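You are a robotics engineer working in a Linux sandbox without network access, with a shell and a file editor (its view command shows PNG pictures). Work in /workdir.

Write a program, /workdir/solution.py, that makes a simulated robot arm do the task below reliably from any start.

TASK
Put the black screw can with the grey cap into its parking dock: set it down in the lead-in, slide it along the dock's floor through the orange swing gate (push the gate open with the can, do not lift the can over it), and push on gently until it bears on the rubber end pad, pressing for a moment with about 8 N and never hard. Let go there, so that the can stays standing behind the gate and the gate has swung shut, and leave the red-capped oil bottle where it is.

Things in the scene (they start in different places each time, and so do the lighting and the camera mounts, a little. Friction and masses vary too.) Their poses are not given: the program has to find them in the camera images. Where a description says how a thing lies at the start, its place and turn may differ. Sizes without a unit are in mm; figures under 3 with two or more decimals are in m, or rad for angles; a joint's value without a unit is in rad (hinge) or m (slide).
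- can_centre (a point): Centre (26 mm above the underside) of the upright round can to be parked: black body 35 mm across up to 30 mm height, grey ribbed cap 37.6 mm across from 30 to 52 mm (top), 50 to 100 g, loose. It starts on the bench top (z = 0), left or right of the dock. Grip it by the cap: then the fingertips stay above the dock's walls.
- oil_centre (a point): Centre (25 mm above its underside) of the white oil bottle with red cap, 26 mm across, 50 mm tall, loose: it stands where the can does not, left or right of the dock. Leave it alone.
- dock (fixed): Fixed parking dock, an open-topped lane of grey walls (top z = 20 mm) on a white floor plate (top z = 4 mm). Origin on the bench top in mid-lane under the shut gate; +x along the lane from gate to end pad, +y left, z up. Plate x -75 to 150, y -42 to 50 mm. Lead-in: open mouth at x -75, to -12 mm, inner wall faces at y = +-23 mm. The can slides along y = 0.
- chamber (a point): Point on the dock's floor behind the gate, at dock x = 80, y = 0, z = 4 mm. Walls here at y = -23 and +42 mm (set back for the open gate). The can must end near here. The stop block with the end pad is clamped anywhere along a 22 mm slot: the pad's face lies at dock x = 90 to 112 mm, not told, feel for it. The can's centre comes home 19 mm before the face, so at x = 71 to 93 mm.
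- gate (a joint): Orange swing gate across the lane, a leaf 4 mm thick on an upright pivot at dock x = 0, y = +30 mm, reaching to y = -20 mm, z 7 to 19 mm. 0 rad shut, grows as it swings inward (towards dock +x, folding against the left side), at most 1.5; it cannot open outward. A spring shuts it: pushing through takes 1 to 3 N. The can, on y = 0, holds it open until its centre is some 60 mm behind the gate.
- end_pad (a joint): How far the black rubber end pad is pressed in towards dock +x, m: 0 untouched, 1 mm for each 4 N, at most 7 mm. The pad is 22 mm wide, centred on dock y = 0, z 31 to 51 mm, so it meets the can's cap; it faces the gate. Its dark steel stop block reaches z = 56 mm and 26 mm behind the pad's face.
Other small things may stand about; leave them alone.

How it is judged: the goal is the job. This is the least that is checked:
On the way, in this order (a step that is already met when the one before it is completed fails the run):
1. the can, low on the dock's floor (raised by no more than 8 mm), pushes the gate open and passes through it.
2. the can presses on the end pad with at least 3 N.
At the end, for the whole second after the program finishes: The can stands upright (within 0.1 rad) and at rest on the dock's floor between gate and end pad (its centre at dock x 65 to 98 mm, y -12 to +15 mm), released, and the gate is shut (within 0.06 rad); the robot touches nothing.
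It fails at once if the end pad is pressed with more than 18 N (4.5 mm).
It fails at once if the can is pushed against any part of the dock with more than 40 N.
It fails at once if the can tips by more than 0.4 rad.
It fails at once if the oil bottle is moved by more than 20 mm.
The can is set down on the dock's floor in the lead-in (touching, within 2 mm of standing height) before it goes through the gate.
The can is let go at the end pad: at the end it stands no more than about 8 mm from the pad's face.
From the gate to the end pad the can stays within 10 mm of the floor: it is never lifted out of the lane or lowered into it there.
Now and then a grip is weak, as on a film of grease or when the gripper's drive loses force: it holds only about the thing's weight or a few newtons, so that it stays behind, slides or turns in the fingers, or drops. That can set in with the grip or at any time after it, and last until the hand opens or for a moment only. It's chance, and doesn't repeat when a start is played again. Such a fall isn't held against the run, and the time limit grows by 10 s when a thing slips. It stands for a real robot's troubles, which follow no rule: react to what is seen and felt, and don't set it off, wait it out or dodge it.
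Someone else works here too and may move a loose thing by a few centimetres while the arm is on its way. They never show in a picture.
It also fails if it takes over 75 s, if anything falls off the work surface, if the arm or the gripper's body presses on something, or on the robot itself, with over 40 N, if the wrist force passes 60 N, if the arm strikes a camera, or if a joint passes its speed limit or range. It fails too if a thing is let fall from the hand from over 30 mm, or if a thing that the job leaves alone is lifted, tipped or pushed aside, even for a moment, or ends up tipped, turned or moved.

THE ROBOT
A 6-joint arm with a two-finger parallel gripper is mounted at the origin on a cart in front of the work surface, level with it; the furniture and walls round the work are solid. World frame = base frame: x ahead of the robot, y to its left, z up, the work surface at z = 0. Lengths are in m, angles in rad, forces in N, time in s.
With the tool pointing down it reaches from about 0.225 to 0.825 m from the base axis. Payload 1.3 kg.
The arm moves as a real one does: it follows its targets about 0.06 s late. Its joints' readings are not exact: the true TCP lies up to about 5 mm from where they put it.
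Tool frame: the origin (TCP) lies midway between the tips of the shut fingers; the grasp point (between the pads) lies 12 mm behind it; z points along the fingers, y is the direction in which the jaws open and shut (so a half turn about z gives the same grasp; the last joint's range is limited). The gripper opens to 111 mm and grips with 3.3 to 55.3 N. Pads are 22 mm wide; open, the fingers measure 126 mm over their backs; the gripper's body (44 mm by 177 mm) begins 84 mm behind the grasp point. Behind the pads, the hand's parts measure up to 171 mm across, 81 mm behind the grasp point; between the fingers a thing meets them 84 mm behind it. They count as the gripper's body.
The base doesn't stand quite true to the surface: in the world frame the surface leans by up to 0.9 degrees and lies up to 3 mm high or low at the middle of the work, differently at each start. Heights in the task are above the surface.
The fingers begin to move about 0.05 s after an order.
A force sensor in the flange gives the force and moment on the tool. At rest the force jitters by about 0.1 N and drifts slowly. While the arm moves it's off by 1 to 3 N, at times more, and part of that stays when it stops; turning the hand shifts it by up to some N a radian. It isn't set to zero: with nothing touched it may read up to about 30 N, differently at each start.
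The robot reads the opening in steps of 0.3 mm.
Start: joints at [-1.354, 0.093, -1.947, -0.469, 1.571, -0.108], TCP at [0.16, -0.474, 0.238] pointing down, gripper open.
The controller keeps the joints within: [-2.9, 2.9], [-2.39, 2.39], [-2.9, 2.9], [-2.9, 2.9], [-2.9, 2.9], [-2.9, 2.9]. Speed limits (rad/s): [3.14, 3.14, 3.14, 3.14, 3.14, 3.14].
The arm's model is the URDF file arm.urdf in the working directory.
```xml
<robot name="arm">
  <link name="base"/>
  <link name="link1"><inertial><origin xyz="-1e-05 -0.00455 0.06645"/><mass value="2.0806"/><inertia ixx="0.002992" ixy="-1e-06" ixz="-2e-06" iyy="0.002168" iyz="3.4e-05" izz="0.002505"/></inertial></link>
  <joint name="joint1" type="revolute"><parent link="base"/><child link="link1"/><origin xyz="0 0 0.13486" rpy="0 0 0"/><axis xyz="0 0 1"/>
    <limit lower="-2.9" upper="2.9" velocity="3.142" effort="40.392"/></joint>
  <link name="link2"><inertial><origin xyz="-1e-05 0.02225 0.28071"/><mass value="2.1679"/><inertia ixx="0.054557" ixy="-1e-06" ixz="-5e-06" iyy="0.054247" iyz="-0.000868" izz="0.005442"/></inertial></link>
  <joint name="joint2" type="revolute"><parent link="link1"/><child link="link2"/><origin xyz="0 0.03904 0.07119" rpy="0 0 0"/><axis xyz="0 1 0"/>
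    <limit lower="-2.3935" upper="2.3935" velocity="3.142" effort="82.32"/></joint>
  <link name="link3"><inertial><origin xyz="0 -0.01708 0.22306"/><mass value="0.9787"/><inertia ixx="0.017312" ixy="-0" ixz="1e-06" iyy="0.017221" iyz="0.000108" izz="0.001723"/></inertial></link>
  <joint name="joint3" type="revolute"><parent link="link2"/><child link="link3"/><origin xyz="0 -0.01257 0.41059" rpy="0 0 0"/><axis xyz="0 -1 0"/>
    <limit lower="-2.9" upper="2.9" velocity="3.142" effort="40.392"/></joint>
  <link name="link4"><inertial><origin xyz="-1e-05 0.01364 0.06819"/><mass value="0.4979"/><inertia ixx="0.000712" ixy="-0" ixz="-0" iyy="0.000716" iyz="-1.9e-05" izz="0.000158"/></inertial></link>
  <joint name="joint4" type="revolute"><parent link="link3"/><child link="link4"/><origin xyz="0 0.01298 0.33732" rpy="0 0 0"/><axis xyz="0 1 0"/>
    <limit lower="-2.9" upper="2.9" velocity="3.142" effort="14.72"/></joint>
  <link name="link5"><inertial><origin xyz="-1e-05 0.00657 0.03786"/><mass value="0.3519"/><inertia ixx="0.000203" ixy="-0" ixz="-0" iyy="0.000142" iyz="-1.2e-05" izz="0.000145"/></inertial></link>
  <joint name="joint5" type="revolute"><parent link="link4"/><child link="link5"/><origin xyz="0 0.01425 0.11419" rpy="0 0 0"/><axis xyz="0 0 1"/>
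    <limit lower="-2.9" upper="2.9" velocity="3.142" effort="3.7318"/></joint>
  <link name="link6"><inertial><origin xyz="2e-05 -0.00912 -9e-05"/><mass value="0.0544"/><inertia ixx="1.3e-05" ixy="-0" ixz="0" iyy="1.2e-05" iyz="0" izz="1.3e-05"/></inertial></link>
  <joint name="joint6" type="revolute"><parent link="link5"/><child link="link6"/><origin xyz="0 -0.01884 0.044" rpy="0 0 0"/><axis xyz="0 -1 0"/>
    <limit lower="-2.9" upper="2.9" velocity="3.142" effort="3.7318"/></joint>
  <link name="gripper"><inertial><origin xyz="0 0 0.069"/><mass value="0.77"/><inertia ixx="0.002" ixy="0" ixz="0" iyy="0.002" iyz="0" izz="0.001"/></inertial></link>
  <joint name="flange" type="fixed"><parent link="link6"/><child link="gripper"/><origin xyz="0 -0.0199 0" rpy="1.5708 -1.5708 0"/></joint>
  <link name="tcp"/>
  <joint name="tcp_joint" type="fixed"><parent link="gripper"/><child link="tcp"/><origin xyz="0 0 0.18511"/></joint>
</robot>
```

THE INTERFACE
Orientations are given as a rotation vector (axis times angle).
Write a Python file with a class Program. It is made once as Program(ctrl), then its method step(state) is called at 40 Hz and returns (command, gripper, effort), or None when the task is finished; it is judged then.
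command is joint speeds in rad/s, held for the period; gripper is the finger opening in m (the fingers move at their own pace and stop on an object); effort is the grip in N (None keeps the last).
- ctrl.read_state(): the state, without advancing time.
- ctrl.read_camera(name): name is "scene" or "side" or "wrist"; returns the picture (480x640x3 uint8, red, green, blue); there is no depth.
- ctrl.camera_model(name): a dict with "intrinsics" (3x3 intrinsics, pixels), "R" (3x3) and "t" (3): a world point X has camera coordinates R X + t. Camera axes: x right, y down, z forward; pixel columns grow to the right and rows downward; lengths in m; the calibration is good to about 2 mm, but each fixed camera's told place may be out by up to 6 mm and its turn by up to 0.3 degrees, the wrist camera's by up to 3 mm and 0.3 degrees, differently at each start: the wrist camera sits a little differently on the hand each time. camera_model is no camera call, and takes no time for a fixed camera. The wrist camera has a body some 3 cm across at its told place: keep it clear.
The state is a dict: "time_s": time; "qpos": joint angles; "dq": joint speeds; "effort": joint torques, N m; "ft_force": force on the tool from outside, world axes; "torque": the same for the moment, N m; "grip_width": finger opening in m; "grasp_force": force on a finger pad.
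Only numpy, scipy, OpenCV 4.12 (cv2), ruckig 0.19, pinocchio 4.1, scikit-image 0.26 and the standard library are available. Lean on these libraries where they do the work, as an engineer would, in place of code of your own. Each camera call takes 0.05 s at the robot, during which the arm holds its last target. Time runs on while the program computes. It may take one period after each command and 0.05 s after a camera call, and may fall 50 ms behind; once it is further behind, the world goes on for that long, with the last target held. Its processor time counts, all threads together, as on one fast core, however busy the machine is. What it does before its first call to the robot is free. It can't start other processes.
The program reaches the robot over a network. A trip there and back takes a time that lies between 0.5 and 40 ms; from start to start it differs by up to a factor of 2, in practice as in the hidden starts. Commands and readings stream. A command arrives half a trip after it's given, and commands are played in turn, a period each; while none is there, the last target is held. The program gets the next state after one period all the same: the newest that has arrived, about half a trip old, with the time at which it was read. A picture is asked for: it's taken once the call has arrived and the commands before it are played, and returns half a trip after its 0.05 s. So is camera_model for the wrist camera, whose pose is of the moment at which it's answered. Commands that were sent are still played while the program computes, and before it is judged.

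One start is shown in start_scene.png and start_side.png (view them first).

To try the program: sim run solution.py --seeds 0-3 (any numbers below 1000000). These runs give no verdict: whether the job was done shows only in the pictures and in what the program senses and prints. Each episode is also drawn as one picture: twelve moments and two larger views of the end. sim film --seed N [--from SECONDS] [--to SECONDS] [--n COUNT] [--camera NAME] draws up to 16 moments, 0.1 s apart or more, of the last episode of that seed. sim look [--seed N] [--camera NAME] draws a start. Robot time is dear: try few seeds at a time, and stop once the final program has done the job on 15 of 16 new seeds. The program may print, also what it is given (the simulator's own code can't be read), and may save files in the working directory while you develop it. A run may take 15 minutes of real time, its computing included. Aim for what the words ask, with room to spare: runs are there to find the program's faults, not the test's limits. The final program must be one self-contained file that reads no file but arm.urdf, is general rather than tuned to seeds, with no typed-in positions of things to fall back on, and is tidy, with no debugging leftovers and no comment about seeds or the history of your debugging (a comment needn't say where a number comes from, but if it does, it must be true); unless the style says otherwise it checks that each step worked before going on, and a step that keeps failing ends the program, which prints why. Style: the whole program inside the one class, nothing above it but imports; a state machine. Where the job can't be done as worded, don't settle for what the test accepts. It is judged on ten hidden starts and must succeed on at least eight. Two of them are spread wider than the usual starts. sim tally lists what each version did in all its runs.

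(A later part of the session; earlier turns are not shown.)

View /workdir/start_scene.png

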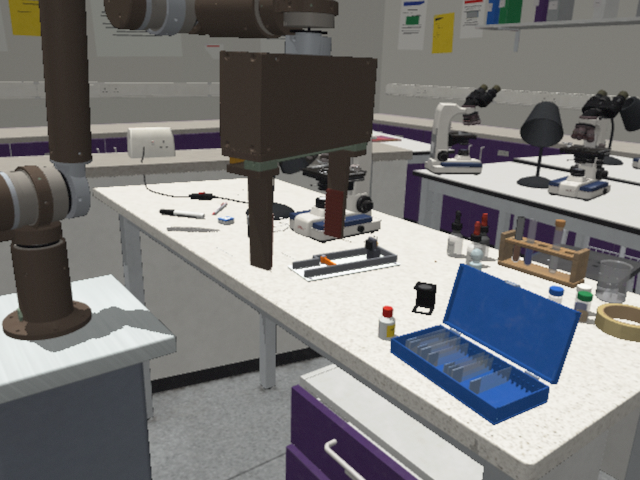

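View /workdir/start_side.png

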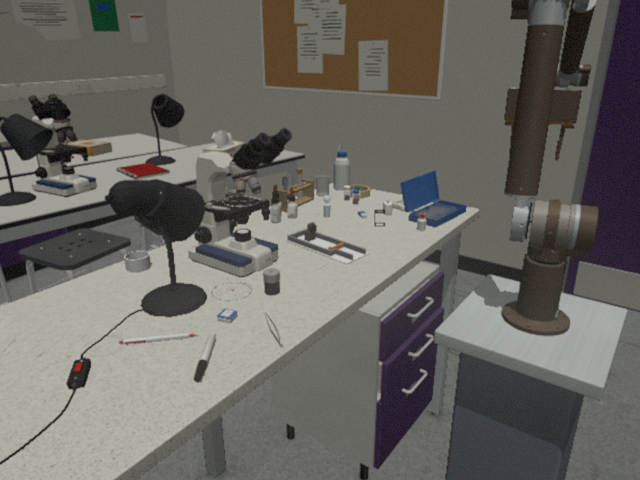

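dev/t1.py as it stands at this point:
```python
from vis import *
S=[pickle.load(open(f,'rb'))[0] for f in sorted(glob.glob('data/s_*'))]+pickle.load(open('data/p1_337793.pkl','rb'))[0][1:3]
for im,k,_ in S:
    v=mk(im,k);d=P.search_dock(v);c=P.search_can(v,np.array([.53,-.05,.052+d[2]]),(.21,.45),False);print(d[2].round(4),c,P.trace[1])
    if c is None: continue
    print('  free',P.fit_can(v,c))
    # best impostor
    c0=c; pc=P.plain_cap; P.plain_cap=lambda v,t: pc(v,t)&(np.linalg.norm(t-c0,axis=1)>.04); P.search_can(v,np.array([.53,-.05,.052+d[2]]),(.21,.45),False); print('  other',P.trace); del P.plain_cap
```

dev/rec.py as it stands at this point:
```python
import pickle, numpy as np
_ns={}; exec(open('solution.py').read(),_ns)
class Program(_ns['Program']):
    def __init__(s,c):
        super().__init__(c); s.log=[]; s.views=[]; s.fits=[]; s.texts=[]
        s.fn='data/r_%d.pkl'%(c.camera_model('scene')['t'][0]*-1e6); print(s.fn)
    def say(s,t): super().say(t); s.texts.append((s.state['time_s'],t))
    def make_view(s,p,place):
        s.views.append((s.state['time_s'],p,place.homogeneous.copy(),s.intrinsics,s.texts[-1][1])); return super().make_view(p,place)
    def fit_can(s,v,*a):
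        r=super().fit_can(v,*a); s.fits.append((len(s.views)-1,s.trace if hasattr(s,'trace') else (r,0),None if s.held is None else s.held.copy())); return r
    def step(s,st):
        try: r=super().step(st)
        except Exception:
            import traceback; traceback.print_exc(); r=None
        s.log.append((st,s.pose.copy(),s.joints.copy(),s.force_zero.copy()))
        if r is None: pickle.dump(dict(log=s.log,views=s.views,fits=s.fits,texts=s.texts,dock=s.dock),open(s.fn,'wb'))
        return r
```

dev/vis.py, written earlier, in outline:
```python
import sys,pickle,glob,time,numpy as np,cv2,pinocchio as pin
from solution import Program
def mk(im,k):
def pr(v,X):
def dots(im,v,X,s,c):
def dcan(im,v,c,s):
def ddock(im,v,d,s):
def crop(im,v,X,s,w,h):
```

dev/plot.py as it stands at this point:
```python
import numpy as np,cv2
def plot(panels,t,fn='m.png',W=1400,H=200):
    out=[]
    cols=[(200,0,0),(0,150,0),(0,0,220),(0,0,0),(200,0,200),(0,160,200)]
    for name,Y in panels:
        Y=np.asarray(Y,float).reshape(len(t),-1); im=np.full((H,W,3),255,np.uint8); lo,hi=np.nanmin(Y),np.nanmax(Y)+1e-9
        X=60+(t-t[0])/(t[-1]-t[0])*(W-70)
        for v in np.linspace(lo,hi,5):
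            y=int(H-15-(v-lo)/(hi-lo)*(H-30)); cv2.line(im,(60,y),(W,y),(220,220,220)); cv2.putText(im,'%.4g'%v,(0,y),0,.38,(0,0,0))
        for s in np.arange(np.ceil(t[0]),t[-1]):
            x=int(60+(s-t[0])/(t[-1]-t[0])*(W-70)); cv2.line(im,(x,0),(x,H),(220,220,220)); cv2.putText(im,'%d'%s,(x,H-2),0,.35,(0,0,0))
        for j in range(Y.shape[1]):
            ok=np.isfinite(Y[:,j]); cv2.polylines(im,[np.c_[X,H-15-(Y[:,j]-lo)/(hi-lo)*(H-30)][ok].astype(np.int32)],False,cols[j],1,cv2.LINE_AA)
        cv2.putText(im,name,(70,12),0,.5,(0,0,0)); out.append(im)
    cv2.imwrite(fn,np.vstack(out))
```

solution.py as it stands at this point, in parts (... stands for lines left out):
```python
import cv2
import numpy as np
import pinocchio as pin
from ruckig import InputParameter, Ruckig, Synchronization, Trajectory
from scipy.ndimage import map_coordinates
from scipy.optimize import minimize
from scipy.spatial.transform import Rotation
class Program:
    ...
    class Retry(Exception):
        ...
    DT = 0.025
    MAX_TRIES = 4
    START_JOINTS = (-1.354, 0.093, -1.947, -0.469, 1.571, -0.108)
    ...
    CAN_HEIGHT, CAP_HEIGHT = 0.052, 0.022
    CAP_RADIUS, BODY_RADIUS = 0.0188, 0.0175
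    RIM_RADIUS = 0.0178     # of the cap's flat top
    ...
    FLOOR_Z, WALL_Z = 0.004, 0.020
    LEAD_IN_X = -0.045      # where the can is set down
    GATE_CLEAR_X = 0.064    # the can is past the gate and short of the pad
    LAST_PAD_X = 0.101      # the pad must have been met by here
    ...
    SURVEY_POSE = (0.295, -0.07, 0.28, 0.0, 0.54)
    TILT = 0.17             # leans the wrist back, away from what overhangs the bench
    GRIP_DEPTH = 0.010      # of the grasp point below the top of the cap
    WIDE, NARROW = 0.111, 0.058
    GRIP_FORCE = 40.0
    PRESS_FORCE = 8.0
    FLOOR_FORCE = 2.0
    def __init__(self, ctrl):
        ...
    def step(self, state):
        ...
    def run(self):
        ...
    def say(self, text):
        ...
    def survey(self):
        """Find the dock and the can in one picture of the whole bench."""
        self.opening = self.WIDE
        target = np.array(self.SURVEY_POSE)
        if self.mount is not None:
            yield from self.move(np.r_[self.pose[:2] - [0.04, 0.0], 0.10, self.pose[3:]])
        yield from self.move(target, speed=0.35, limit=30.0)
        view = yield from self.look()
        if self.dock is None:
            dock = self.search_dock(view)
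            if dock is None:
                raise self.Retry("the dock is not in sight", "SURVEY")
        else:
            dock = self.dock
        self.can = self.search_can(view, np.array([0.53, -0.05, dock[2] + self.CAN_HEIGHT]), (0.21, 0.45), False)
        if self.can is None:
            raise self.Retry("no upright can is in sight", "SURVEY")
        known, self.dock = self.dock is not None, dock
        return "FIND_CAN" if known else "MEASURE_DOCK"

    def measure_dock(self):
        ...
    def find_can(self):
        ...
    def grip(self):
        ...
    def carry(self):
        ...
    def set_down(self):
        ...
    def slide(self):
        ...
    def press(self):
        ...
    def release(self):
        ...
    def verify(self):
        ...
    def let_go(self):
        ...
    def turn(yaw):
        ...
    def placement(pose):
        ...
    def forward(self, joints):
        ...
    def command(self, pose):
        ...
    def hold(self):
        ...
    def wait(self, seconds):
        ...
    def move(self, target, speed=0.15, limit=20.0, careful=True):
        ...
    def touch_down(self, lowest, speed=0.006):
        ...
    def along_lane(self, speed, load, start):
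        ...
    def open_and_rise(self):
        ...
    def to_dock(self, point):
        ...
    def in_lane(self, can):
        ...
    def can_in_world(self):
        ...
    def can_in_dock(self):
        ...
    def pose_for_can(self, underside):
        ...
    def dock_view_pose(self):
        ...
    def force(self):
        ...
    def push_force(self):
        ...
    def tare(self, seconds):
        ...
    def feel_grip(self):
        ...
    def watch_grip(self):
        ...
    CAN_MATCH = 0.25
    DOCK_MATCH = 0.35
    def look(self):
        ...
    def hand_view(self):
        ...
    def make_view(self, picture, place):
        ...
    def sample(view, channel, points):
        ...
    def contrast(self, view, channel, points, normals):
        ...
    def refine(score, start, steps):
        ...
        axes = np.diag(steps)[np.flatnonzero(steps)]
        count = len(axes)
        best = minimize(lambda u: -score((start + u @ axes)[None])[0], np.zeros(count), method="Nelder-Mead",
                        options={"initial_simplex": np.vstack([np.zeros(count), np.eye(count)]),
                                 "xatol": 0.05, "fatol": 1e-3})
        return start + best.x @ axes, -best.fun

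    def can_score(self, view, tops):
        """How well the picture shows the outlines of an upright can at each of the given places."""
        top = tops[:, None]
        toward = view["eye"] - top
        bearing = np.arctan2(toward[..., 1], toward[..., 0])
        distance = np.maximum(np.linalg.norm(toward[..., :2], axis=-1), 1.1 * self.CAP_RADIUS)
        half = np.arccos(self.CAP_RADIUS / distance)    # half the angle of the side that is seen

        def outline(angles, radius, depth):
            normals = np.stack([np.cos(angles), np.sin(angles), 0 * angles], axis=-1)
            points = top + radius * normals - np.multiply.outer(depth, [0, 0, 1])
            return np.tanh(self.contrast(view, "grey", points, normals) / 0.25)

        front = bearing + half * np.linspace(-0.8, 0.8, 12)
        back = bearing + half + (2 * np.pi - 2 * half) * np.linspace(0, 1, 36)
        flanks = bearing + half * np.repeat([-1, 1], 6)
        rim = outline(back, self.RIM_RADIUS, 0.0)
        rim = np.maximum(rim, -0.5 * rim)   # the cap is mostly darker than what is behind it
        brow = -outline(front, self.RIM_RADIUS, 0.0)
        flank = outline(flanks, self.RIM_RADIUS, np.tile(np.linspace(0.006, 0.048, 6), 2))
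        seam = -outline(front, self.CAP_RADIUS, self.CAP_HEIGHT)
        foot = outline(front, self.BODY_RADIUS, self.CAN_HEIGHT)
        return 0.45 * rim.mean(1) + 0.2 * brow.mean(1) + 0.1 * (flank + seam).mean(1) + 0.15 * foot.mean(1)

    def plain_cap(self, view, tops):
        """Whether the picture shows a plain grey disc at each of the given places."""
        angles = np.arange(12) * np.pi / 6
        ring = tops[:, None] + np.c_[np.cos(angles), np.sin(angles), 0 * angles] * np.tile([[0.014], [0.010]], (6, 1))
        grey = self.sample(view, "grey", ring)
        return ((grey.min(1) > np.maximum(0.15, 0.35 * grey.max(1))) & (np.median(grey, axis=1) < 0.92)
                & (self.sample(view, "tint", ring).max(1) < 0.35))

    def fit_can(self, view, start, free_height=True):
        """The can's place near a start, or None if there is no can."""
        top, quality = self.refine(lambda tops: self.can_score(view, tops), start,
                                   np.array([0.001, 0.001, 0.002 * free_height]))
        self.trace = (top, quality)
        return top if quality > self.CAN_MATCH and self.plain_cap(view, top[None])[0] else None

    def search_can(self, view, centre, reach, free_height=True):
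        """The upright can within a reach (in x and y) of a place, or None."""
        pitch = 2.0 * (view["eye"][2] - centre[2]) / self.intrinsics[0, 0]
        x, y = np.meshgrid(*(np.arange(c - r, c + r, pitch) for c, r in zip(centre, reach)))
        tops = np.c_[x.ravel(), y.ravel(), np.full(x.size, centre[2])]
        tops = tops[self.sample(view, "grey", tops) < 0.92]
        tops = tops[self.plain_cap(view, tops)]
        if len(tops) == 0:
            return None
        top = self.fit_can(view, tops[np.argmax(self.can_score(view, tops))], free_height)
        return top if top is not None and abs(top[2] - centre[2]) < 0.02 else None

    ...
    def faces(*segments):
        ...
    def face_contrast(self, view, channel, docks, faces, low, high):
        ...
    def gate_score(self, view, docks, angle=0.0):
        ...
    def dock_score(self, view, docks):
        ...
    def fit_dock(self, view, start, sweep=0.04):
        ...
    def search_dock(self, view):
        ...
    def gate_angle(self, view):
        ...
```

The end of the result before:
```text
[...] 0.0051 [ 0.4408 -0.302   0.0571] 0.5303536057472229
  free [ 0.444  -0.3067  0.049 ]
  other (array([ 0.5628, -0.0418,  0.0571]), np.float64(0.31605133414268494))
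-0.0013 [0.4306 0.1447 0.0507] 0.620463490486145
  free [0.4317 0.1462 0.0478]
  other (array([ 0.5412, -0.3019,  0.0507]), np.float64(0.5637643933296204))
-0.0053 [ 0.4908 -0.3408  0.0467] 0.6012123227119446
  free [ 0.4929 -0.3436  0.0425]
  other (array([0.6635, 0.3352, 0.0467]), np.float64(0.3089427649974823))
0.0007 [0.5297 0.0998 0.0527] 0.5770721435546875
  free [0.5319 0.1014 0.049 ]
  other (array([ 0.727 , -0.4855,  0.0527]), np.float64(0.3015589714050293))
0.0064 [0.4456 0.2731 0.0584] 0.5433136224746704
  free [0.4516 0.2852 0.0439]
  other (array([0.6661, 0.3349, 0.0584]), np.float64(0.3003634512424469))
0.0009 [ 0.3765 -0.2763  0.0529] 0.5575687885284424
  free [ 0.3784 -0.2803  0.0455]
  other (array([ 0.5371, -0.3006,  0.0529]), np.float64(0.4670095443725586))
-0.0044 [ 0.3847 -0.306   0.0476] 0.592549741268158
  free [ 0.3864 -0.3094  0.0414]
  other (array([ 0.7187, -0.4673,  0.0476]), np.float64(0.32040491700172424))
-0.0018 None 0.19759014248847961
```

```bash
cd /workdir; python - <<'E'
s=open('solution.py').read()
s=s.replace("def can_score(self, view, tops):","def can_score(self, view, tops, close):")
s=s.replace('''        rim = np.maximum(rim, -0.5 * rim)   # the cap is mostly darker than what is behind it
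''','''        if close:   # fingers, walls and shadows may be darker than the cap
            rim = np.maximum(rim, -0.5 * rim)
''')
s=s.replace("free_height=True","close=True").replace("free_height","close").replace("self.can_score(view, tops)","self.can_score(view, tops, close)")
s=s.replace("(0.21, 0.45), False)","(0.21, 0.45), close=False)")
open('solution.py','w').write(s)
E
python dev/t1.py | grep -v free; sim run dev/rec.py --seeds 17,22
```

```text
-0.0031 [0.3907 0.1811 0.0489] 0.5669364929199219
  other (array([ 0.6344, -0.4173,  0.0489]), np.float64(0.3021302819252014))
0.0051 [ 0.4407 -0.3022  0.0571] 0.5196211934089661
  other (array([0.6586, 0.3306, 0.0571]), np.float64(0.30350327491760254))
-0.0013 [0.4306 0.1447 0.0507] 0.620463490486145
  other (array([ 0.5412, -0.3019,  0.0507]), np.float64(0.5637643933296204))
-0.0053 [ 0.4908 -0.3408  0.0467] 0.6012123227119446
  other (array([0.6635, 0.3351, 0.0467]), np.float64(0.3057514429092407))
0.0007 [0.5297 0.0998 0.0527] 0.5770721435546875
  other (array([0.6734, 0.3403, 0.0527]), np.float64(0.28865307569503784))
0.0064 [0.4455 0.2732 0.0584] 0.5075528621673584
  other (array([0.6661, 0.335 , 0.0584]), np.float64(0.2974609136581421))
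0.0009 [ 0.3765 -0.2763  0.0529] 0.5575687885284424
  other (array([ 0.5371, -0.3006,  0.0529]), np.float64(0.4669862687587738))
-0.0044 [ 0.3844 -0.3063  0.0476] 0.5671060681343079
  other (array([0.6701, 0.338 , 0.0476]), np.float64(0.3062891960144043))
-0.0018 None 0.17041151225566864
seed 17: stopped at 66.53 s: the program stopped with an error, or used up its computing time (66.53 s, 1.52 s of it while the program computed)
  peaks (forces smoothed over 0.04 s; joint_speed as a share of its limit): {'wrist_N': 11.21, 'joint_speed': 0.57}
  printed:
    Traceback (most recent call last):
      File "/workdir/dev/rec.py", line 17, in step
        if r is None: pickle.dump(dict(log=s.log,views=s.views,fits=s.fits,texts=s.texts,dock=s.dock),open(s.fn,'wb'))
                      ~~~~~~~~~~~^^^^^^^^^^^^^^^^^^^^^^^^^^^^^^^^^^^^^^^^^^^^^^^^^^^^^^^^^^^^^^^^^^^^^^^^^^^^^^^^^^^^^
    OSError: [Errno 27] File too large
    data/r_443525.pkl
      0.0 s  SURVEY
      2.4 s  MEASURE_DOCK
      5.0 s  dock at [ 0.595  -0.1146  0.0013 -0.2946]
      5.0 s  FIND_CAN
      7.0 s  can at [0.5287 0.0971 0.0588]
      7.0 s  GRIP
     10.7 s  CARRY
     14.4 s  SET_DOWN
     17.9 s  floor felt -2.4 mm from where it was seen
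     17.9 s  SLIDE
     23.4 s  PRESS
     30.5 s  pressed with 7.9 N at dock x = 92.4 mm
     31.8 s  RELEASE
     33.2 s  VERIFY
     34.8 s  can at dock x = 80.6, y = 0.6 mm, 6.7 mm from the pad; gate at -0.00 rad
     34.8 s  VERIFY failed: the can does not stand at the pad
     34.8 s  FIND_CAN
     36.4 s  can at [ 0.6728 -0.1378  0.0576]
     36.4 s  GRIP
     39.9 s  GRIP failed: the grip is weak
     39.9 s  LET_GO
     41.2 s  FIND_CAN
     42.1 s  can at [ 0.6731 -0.1375  0.0574]
     42.1 s  GRIP
     45.5 s  SLIDE
     45.5 s  PRESS
     49.3 s  pressed with 7.7 N at dock x = 92.0 mm
     50.5 s  RELEASE
     52.0 s  VERIFY
     53.6 s  can at dock x = 81.6, y = 0.5 mm, 5.3 mm from the pad; gate at 0.01 rad
     53.6 s  VERIFY failed: the can does not stand at the pad
     53.6 s  FIND_CAN
     55.3 s  can at [ 0.6733 -0.1383  0.0575]
     55.3 s  GRIP
     58.8 s  SLIDE
     58.8 s  PRESS
     62.2 s  pressed with 7.7 N at dock x = 91.7 mm
     63.4 s  RELEASE
     64.9 s  VERIFY
     66.5 s  can at dock x = 83.2, y = 0.9 mm, 3.5 mm from the pad; gate at 0.01 rad
     66.5 s  the can is parked and the gate is shut
seed 22: ran (49.04 s, 1.32 s of it while the program computed)
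  peaks (forces smoothed over 0.04 s; joint_speed as a share of its limit): {'wrist_N': 11.16, 'joint_speed': 0.61}
  printed:
    data/r_442259.pkl
      0.0 s  SURVEY
      2.4 s  MEASURE_DOCK
      4.8 s  dock at [ 0.5428 -0.1288 -0.0025  0.052 ]
      4.8 s  FIND_CAN
      6.9 s  can at [ 0.4882 -0.3413  0.0535]
      6.9 s  GRIP
     10.4 s  CARRY
     14.2 s  SET_DOWN
     17.7 s  floor felt -2.6 mm from where it was seen
     17.7 s  SLIDE
     23.2 s  PRESS
     29.2 s  pressed with 7.4 N at dock x = 88.2 mm
     30.5 s  RELEASE
     31.9 s  VERIFY
     33.5 s  can at dock x = 77.4, y = 1.5 mm, 5.8 mm from the pad; gate at 0.01 rad
     33.5 s  VERIFY failed: the can does not stand at the pad
     33.5 s  FIND_CAN
     35.2 s  can at [ 0.6208 -0.1239  0.0541]
     35.2 s  GRIP
     38.7 s  SLIDE
     38.7 s  PRESS
     43.0 s  pressed with 7.9 N at dock x = 87.8 mm
     44.2 s  RELEASE
     45.7 s  VERIFY
     47.3 s  can at dock x = 80.6, y = 1.4 mm, 2.2 mm from the pad; gate at 0.01 rad
     47.3 s  the can is parked and the gate is shut
seed 17 drawn, picture: /workdir/pics/film_13_17.png
seed 22 drawn, picture: /workdir/pics/film_13_22.png
2 run
```

```bash
cd /workdir; cat > dev/a4.py <<'E'
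from vis import *
from plot import plot
D=pickle.load(open(sys.argv[1],'rb')); L=D['log']; P.dock=D['dock']
t0,t1=float(sys.argv[2]),float(sys.argv[3])
L=[l for l in L if t0<=l[0]['time_s']<=t1]
t=np.array([l[0]['time_s'] for l in L]); R=P.turn(P.dock[3])
C=np.array([P.to_dock(l[1][:3]) for l in L])*1e3; M=np.array([P.to_dock(P.forward(l[0]['qpos']).translation) for l in L])*1e3
F=np.array([l[0]['ft_force']-l[3] for l in L])@R
plot([('x',np.c_[C[:,0],M[:,0]]),('z',np.c_[C[:,2],M[:,2]]),('meas-cmd',M-C),('Fx',F[:,0]),('Fy Fz',F[:,1:]),('grip',[[l[0]['grasp_force'],l[0]['grip_width']*1e3] for l in L])],t,W=1700)
E
cat > dev/a5.py <<'E'
from vis import *
D=pickle.load(open(sys.argv[1],'rb')); I=[]
t0,t1=float(sys.argv[2]),float(sys.argv[3]); ev=int(sys.argv[4])
for n,(i,(top,q),held) in enumerate(D['fits']):
    t,im,H,K,name=D['views'][i]
    if not t0<=t<=t1: continue
    im=cv2.imdecode(im,1) if im.ndim<3 else im
    print('%.1f'%t,name[:12],top*1e3,'%.2f'%q,None if held is None else ((top-held)*1e3).round(1))
    if n%ev: continue
    P.intrinsics=K; v=P.make_view(im,pin.SE3(H)); o=cv2.resize(im,None,fx=2,fy=2,interpolation=cv2.INTER_CUBIC); dcan(o,v,top,2); o=crop(o,v,top,2,300,300).copy(); cv2.putText(o,'%.1f'%t,(3,15),0,.6,(255,0,0),2); I.append(o)
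tile(I,6,'m2.png')
E
python dev/a4.py data/r_442259.pkl 14 32; python dev/a5.py data/r_442259.pkl 0 40 3; ulimit -a | grep file; ls -la data
```

View /workdir/m.png

View /workdir/m2.png

View /workdir/pics/film_13_17.png

```text
2.4 SURVEY [ 490.8169 -341.2183   46.7702] 0.60 None
6.9 FIND_CAN [ 488.2106 -341.2741   53.5482] 0.38 None
9.2 GRIP [ 625.8859 -124.4958   50.1885] 0.42 None
10.4 GRIP [-0.6496 -0.7659  8.924 ] 0.41 [-0.6 -0.8 -1.1]
10.8 CARRY [-0.6496 -0.7659  8.924 ] 0.42 [0. 0. 0.]
11.4 CARRY [-0.7507 -0.8039  8.6021] 0.44 [-0.1 -0.  -0.3]
12.4 CARRY [-0.8036 -0.8417  8.4252] 0.43 [-0.2 -0.1 -0.5]
13.3 CARRY [-0.7801 -0.8431  8.4914] 0.44 [-0.1 -0.1 -0.4]
14.2 CARRY [-0.8657 -0.7133  8.1616] 0.46 [-0.2  0.1 -0.8]
15.6 SET_DOWN [-0.8177 -0.7232  8.1593] 0.47 [-0.2  0.  -0.8]
17.7 floor felt - [-0.7117 -0.6851  8.8186] 0.46 [-0.1  0.1 -0.1]
18.0 SLIDE [-0.8243 -0.6862  8.5468] 0.45 [-0.2  0.1 -0.4]
18.2 SLIDE [-0.7973 -0.6686  8.6134] 0.45 [-0.1  0.1 -0.3]
18.5 SLIDE [-0.7257 -0.7196  8.6383] 0.46 [-0.1  0.  -0.3]
18.7 SLIDE [-0.7433 -0.6958  8.5947] 0.46 [-0.1  0.1 -0.3]
19.0 SLIDE [-0.7201 -0.6428  8.6869] 0.45 [-0.1  0.1 -0.2]
19.2 SLIDE [-0.9991 -0.7193  8.0231] 0.43 [-0.3  0.  -0.9]
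19.5 SLIDE [-0.8599 -0.7822  8.3717] 0.43 [-0.2 -0.  -0.6]
19.7 SLIDE [-0.9605 -0.7755  8.0738] 0.43 [-0.3 -0.  -0.9]
20.0 SLIDE [-0.6913 -0.6646  8.7799] 0.43 [-0.   0.1 -0.1]
20.2 SLIDE [-0.7477 -0.6955  8.5286] 0.44 [-0.1  0.1 -0.4]
20.5 SLIDE [-0.8332 -0.7334  8.34  ] 0.44 [-0.2  0.  -0.6]
20.7 SLIDE [-0.6902 -0.7208  8.7134] 0.45 [-0.   0.  -0.2]
21.0 SLIDE [-0.7967 -0.8127  8.4445] 0.45 [-0.1 -0.  -0.5]
21.2 SLIDE [-0.7881 -0.7115  8.4994] 0.46 [-0.1  0.1 -0.4]
21.5 SLIDE [-0.7425 -0.7731  8.5593] 0.46 [-0.1 -0.  -0.4]
21.7 SLIDE [-0.7678 -0.6623  8.5517] 0.46 [-0.1  0.1 -0.4]
22.0 SLIDE [-0.6869 -0.6749  8.6512] 0.47 [-0.   0.1 -0.3]
22.2 SLIDE [-0.8617 -0.786   8.3033] 0.46 [-0.2 -0.  -0.6]
22.5 SLIDE [-0.6976 -0.6789  8.6559] 0.48 [-0.   0.1 -0.3]
22.8 SLIDE [-0.857  -0.7463  8.2901] 0.47 [-0.2  0.  -0.6]
23.0 SLIDE [-0.7614 -0.7085  8.4671] 0.47 [-0.1  0.1 -0.5]
23.8 PRESS [-0.7015 -0.6978  8.6738] 0.49 [-0.1  0.1 -0.3]
24.1 PRESS [-0.7739 -0.7131  8.525 ] 0.48 [-0.1  0.1 -0.4]
24.4 PRESS [-0.7263 -0.7455  8.5901] 0.48 [-0.1  0.  -0.3]
24.7 PRESS [-0.7381 -0.6922  8.551 ] 0.48 [-0.1  0.1 -0.4]
25.0 PRESS [-0.8293 -0.7223  8.3385] 0.48 [-0.2  0.  -0.6]
25.3 PRESS [-0.7449 -0.7399  8.5409] 0.48 [-0.1  0.  -0.4]
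25.6 PRESS [-0.9274 -0.7285  8.1007] 0.47 [-0.3  0.  -0.8]
25.9 PRESS [-0.7134 -0.6726  8.6169] 0.43 [-0.1  0.1 -0.3]
26.2 PRESS [-0.4161 -0.6816  9.2846] 0.39 [0.2 0.1 0.4]
26.5 PRESS [ 0.3643 -0.6694 10.7251] 0.40 [1.  0.1 1.8]
26.8 PRESS [ 0.2271 -0.6867 10.4538] 0.42 [0.9 0.1 1.5]
27.1 PRESS [ 0.03   -0.6889 10.1978] 0.42 [0.7 0.1 1.3]
27.4 PRESS [ 0.1407 -0.71   10.4733] 0.43 [0.8 0.1 1.5]
27.7 PRESS [ 0.0812 -0.694  10.3467] 0.43 [0.7 0.1 1.4]
28.0 PRESS [-0.0074 -0.6905 10.1697] 0.43 [0.6 0.1 1.2]
28.3 PRESS [-0.0886 -0.6588 10.0458] 0.43 [0.6 0.1 1.1]
28.6 PRESS [-0.099 -0.682 10.042] 0.43 [0.6 0.1 1.1]
28.9 PRESS [-0.1556 -0.6618  9.8956] 0.43 [0.5 0.1 1. ]
29.2 PRESS [-0.1478 -0.6695  9.9367] 0.43 [0.5 0.1 1. ]
33.5 VERIFY [ 620.0015 -123.2619   53.8854] 0.53 None
35.2 FIND_CAN [ 620.7718 -123.9069   54.1249] 0.38 None
37.5 GRIP [ 625.4766 -124.5171   51.3308] 0.49 None
38.7 GRIP [-0.236  -0.7435  9.0771] 0.48 [-0.2 -0.7 -0.9]
39.3 PRESS [-0.37   -0.6969  8.8056] 0.44 [-0.1  0.  -0.3]
39.6 PRESS [-0.0577 -0.7563  9.4762] 0.41 [ 0.2 -0.   0.4]
39.9 PRESS [ 0.3461 -0.7314 10.3068] 0.38 [0.6 0.  1.2]
core file size              (blocks, -c) 0
file size                   (blocks, -f) unlimited
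open files                          (-n) 20000
file locks                          (-x) unlimited
total 152208
drwxr-xr-x 2 agent agent     4096 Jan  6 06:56 .
drwxr-xr-x 5 agent agent     4096 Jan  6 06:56 ..
-rw-r--r-- 1 agent agent  3802861 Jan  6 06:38 p1_337793.pkl
-rw-r--r-- 1 agent agent 65555816 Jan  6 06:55 r_442259.pkl
-rw-r--r-- 1 agent agent 67108864 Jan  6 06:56 r_443525.pkl
-rw-r--r-- 1 agent agent  2766391 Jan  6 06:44 s_427323.pkl
-rw-r--r-- 1 agent agent  2766391 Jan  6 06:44 s_439628.pkl
-rw-r--r-- 1 agent agent  2766391 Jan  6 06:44 s_440011.pkl
-rw-r--r-- 1 agent agent  2766391 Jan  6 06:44 s_442259.pkl
-rw-r--r-- 1 agent agent  2766391 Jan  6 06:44 s_443525.pkl
-rw-r--r-- 1 agent agent  2766391 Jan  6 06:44 s_444001.pkl
-rw-r--r-- 1 agent agent  2766391 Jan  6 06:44 s_451267.pkl
```

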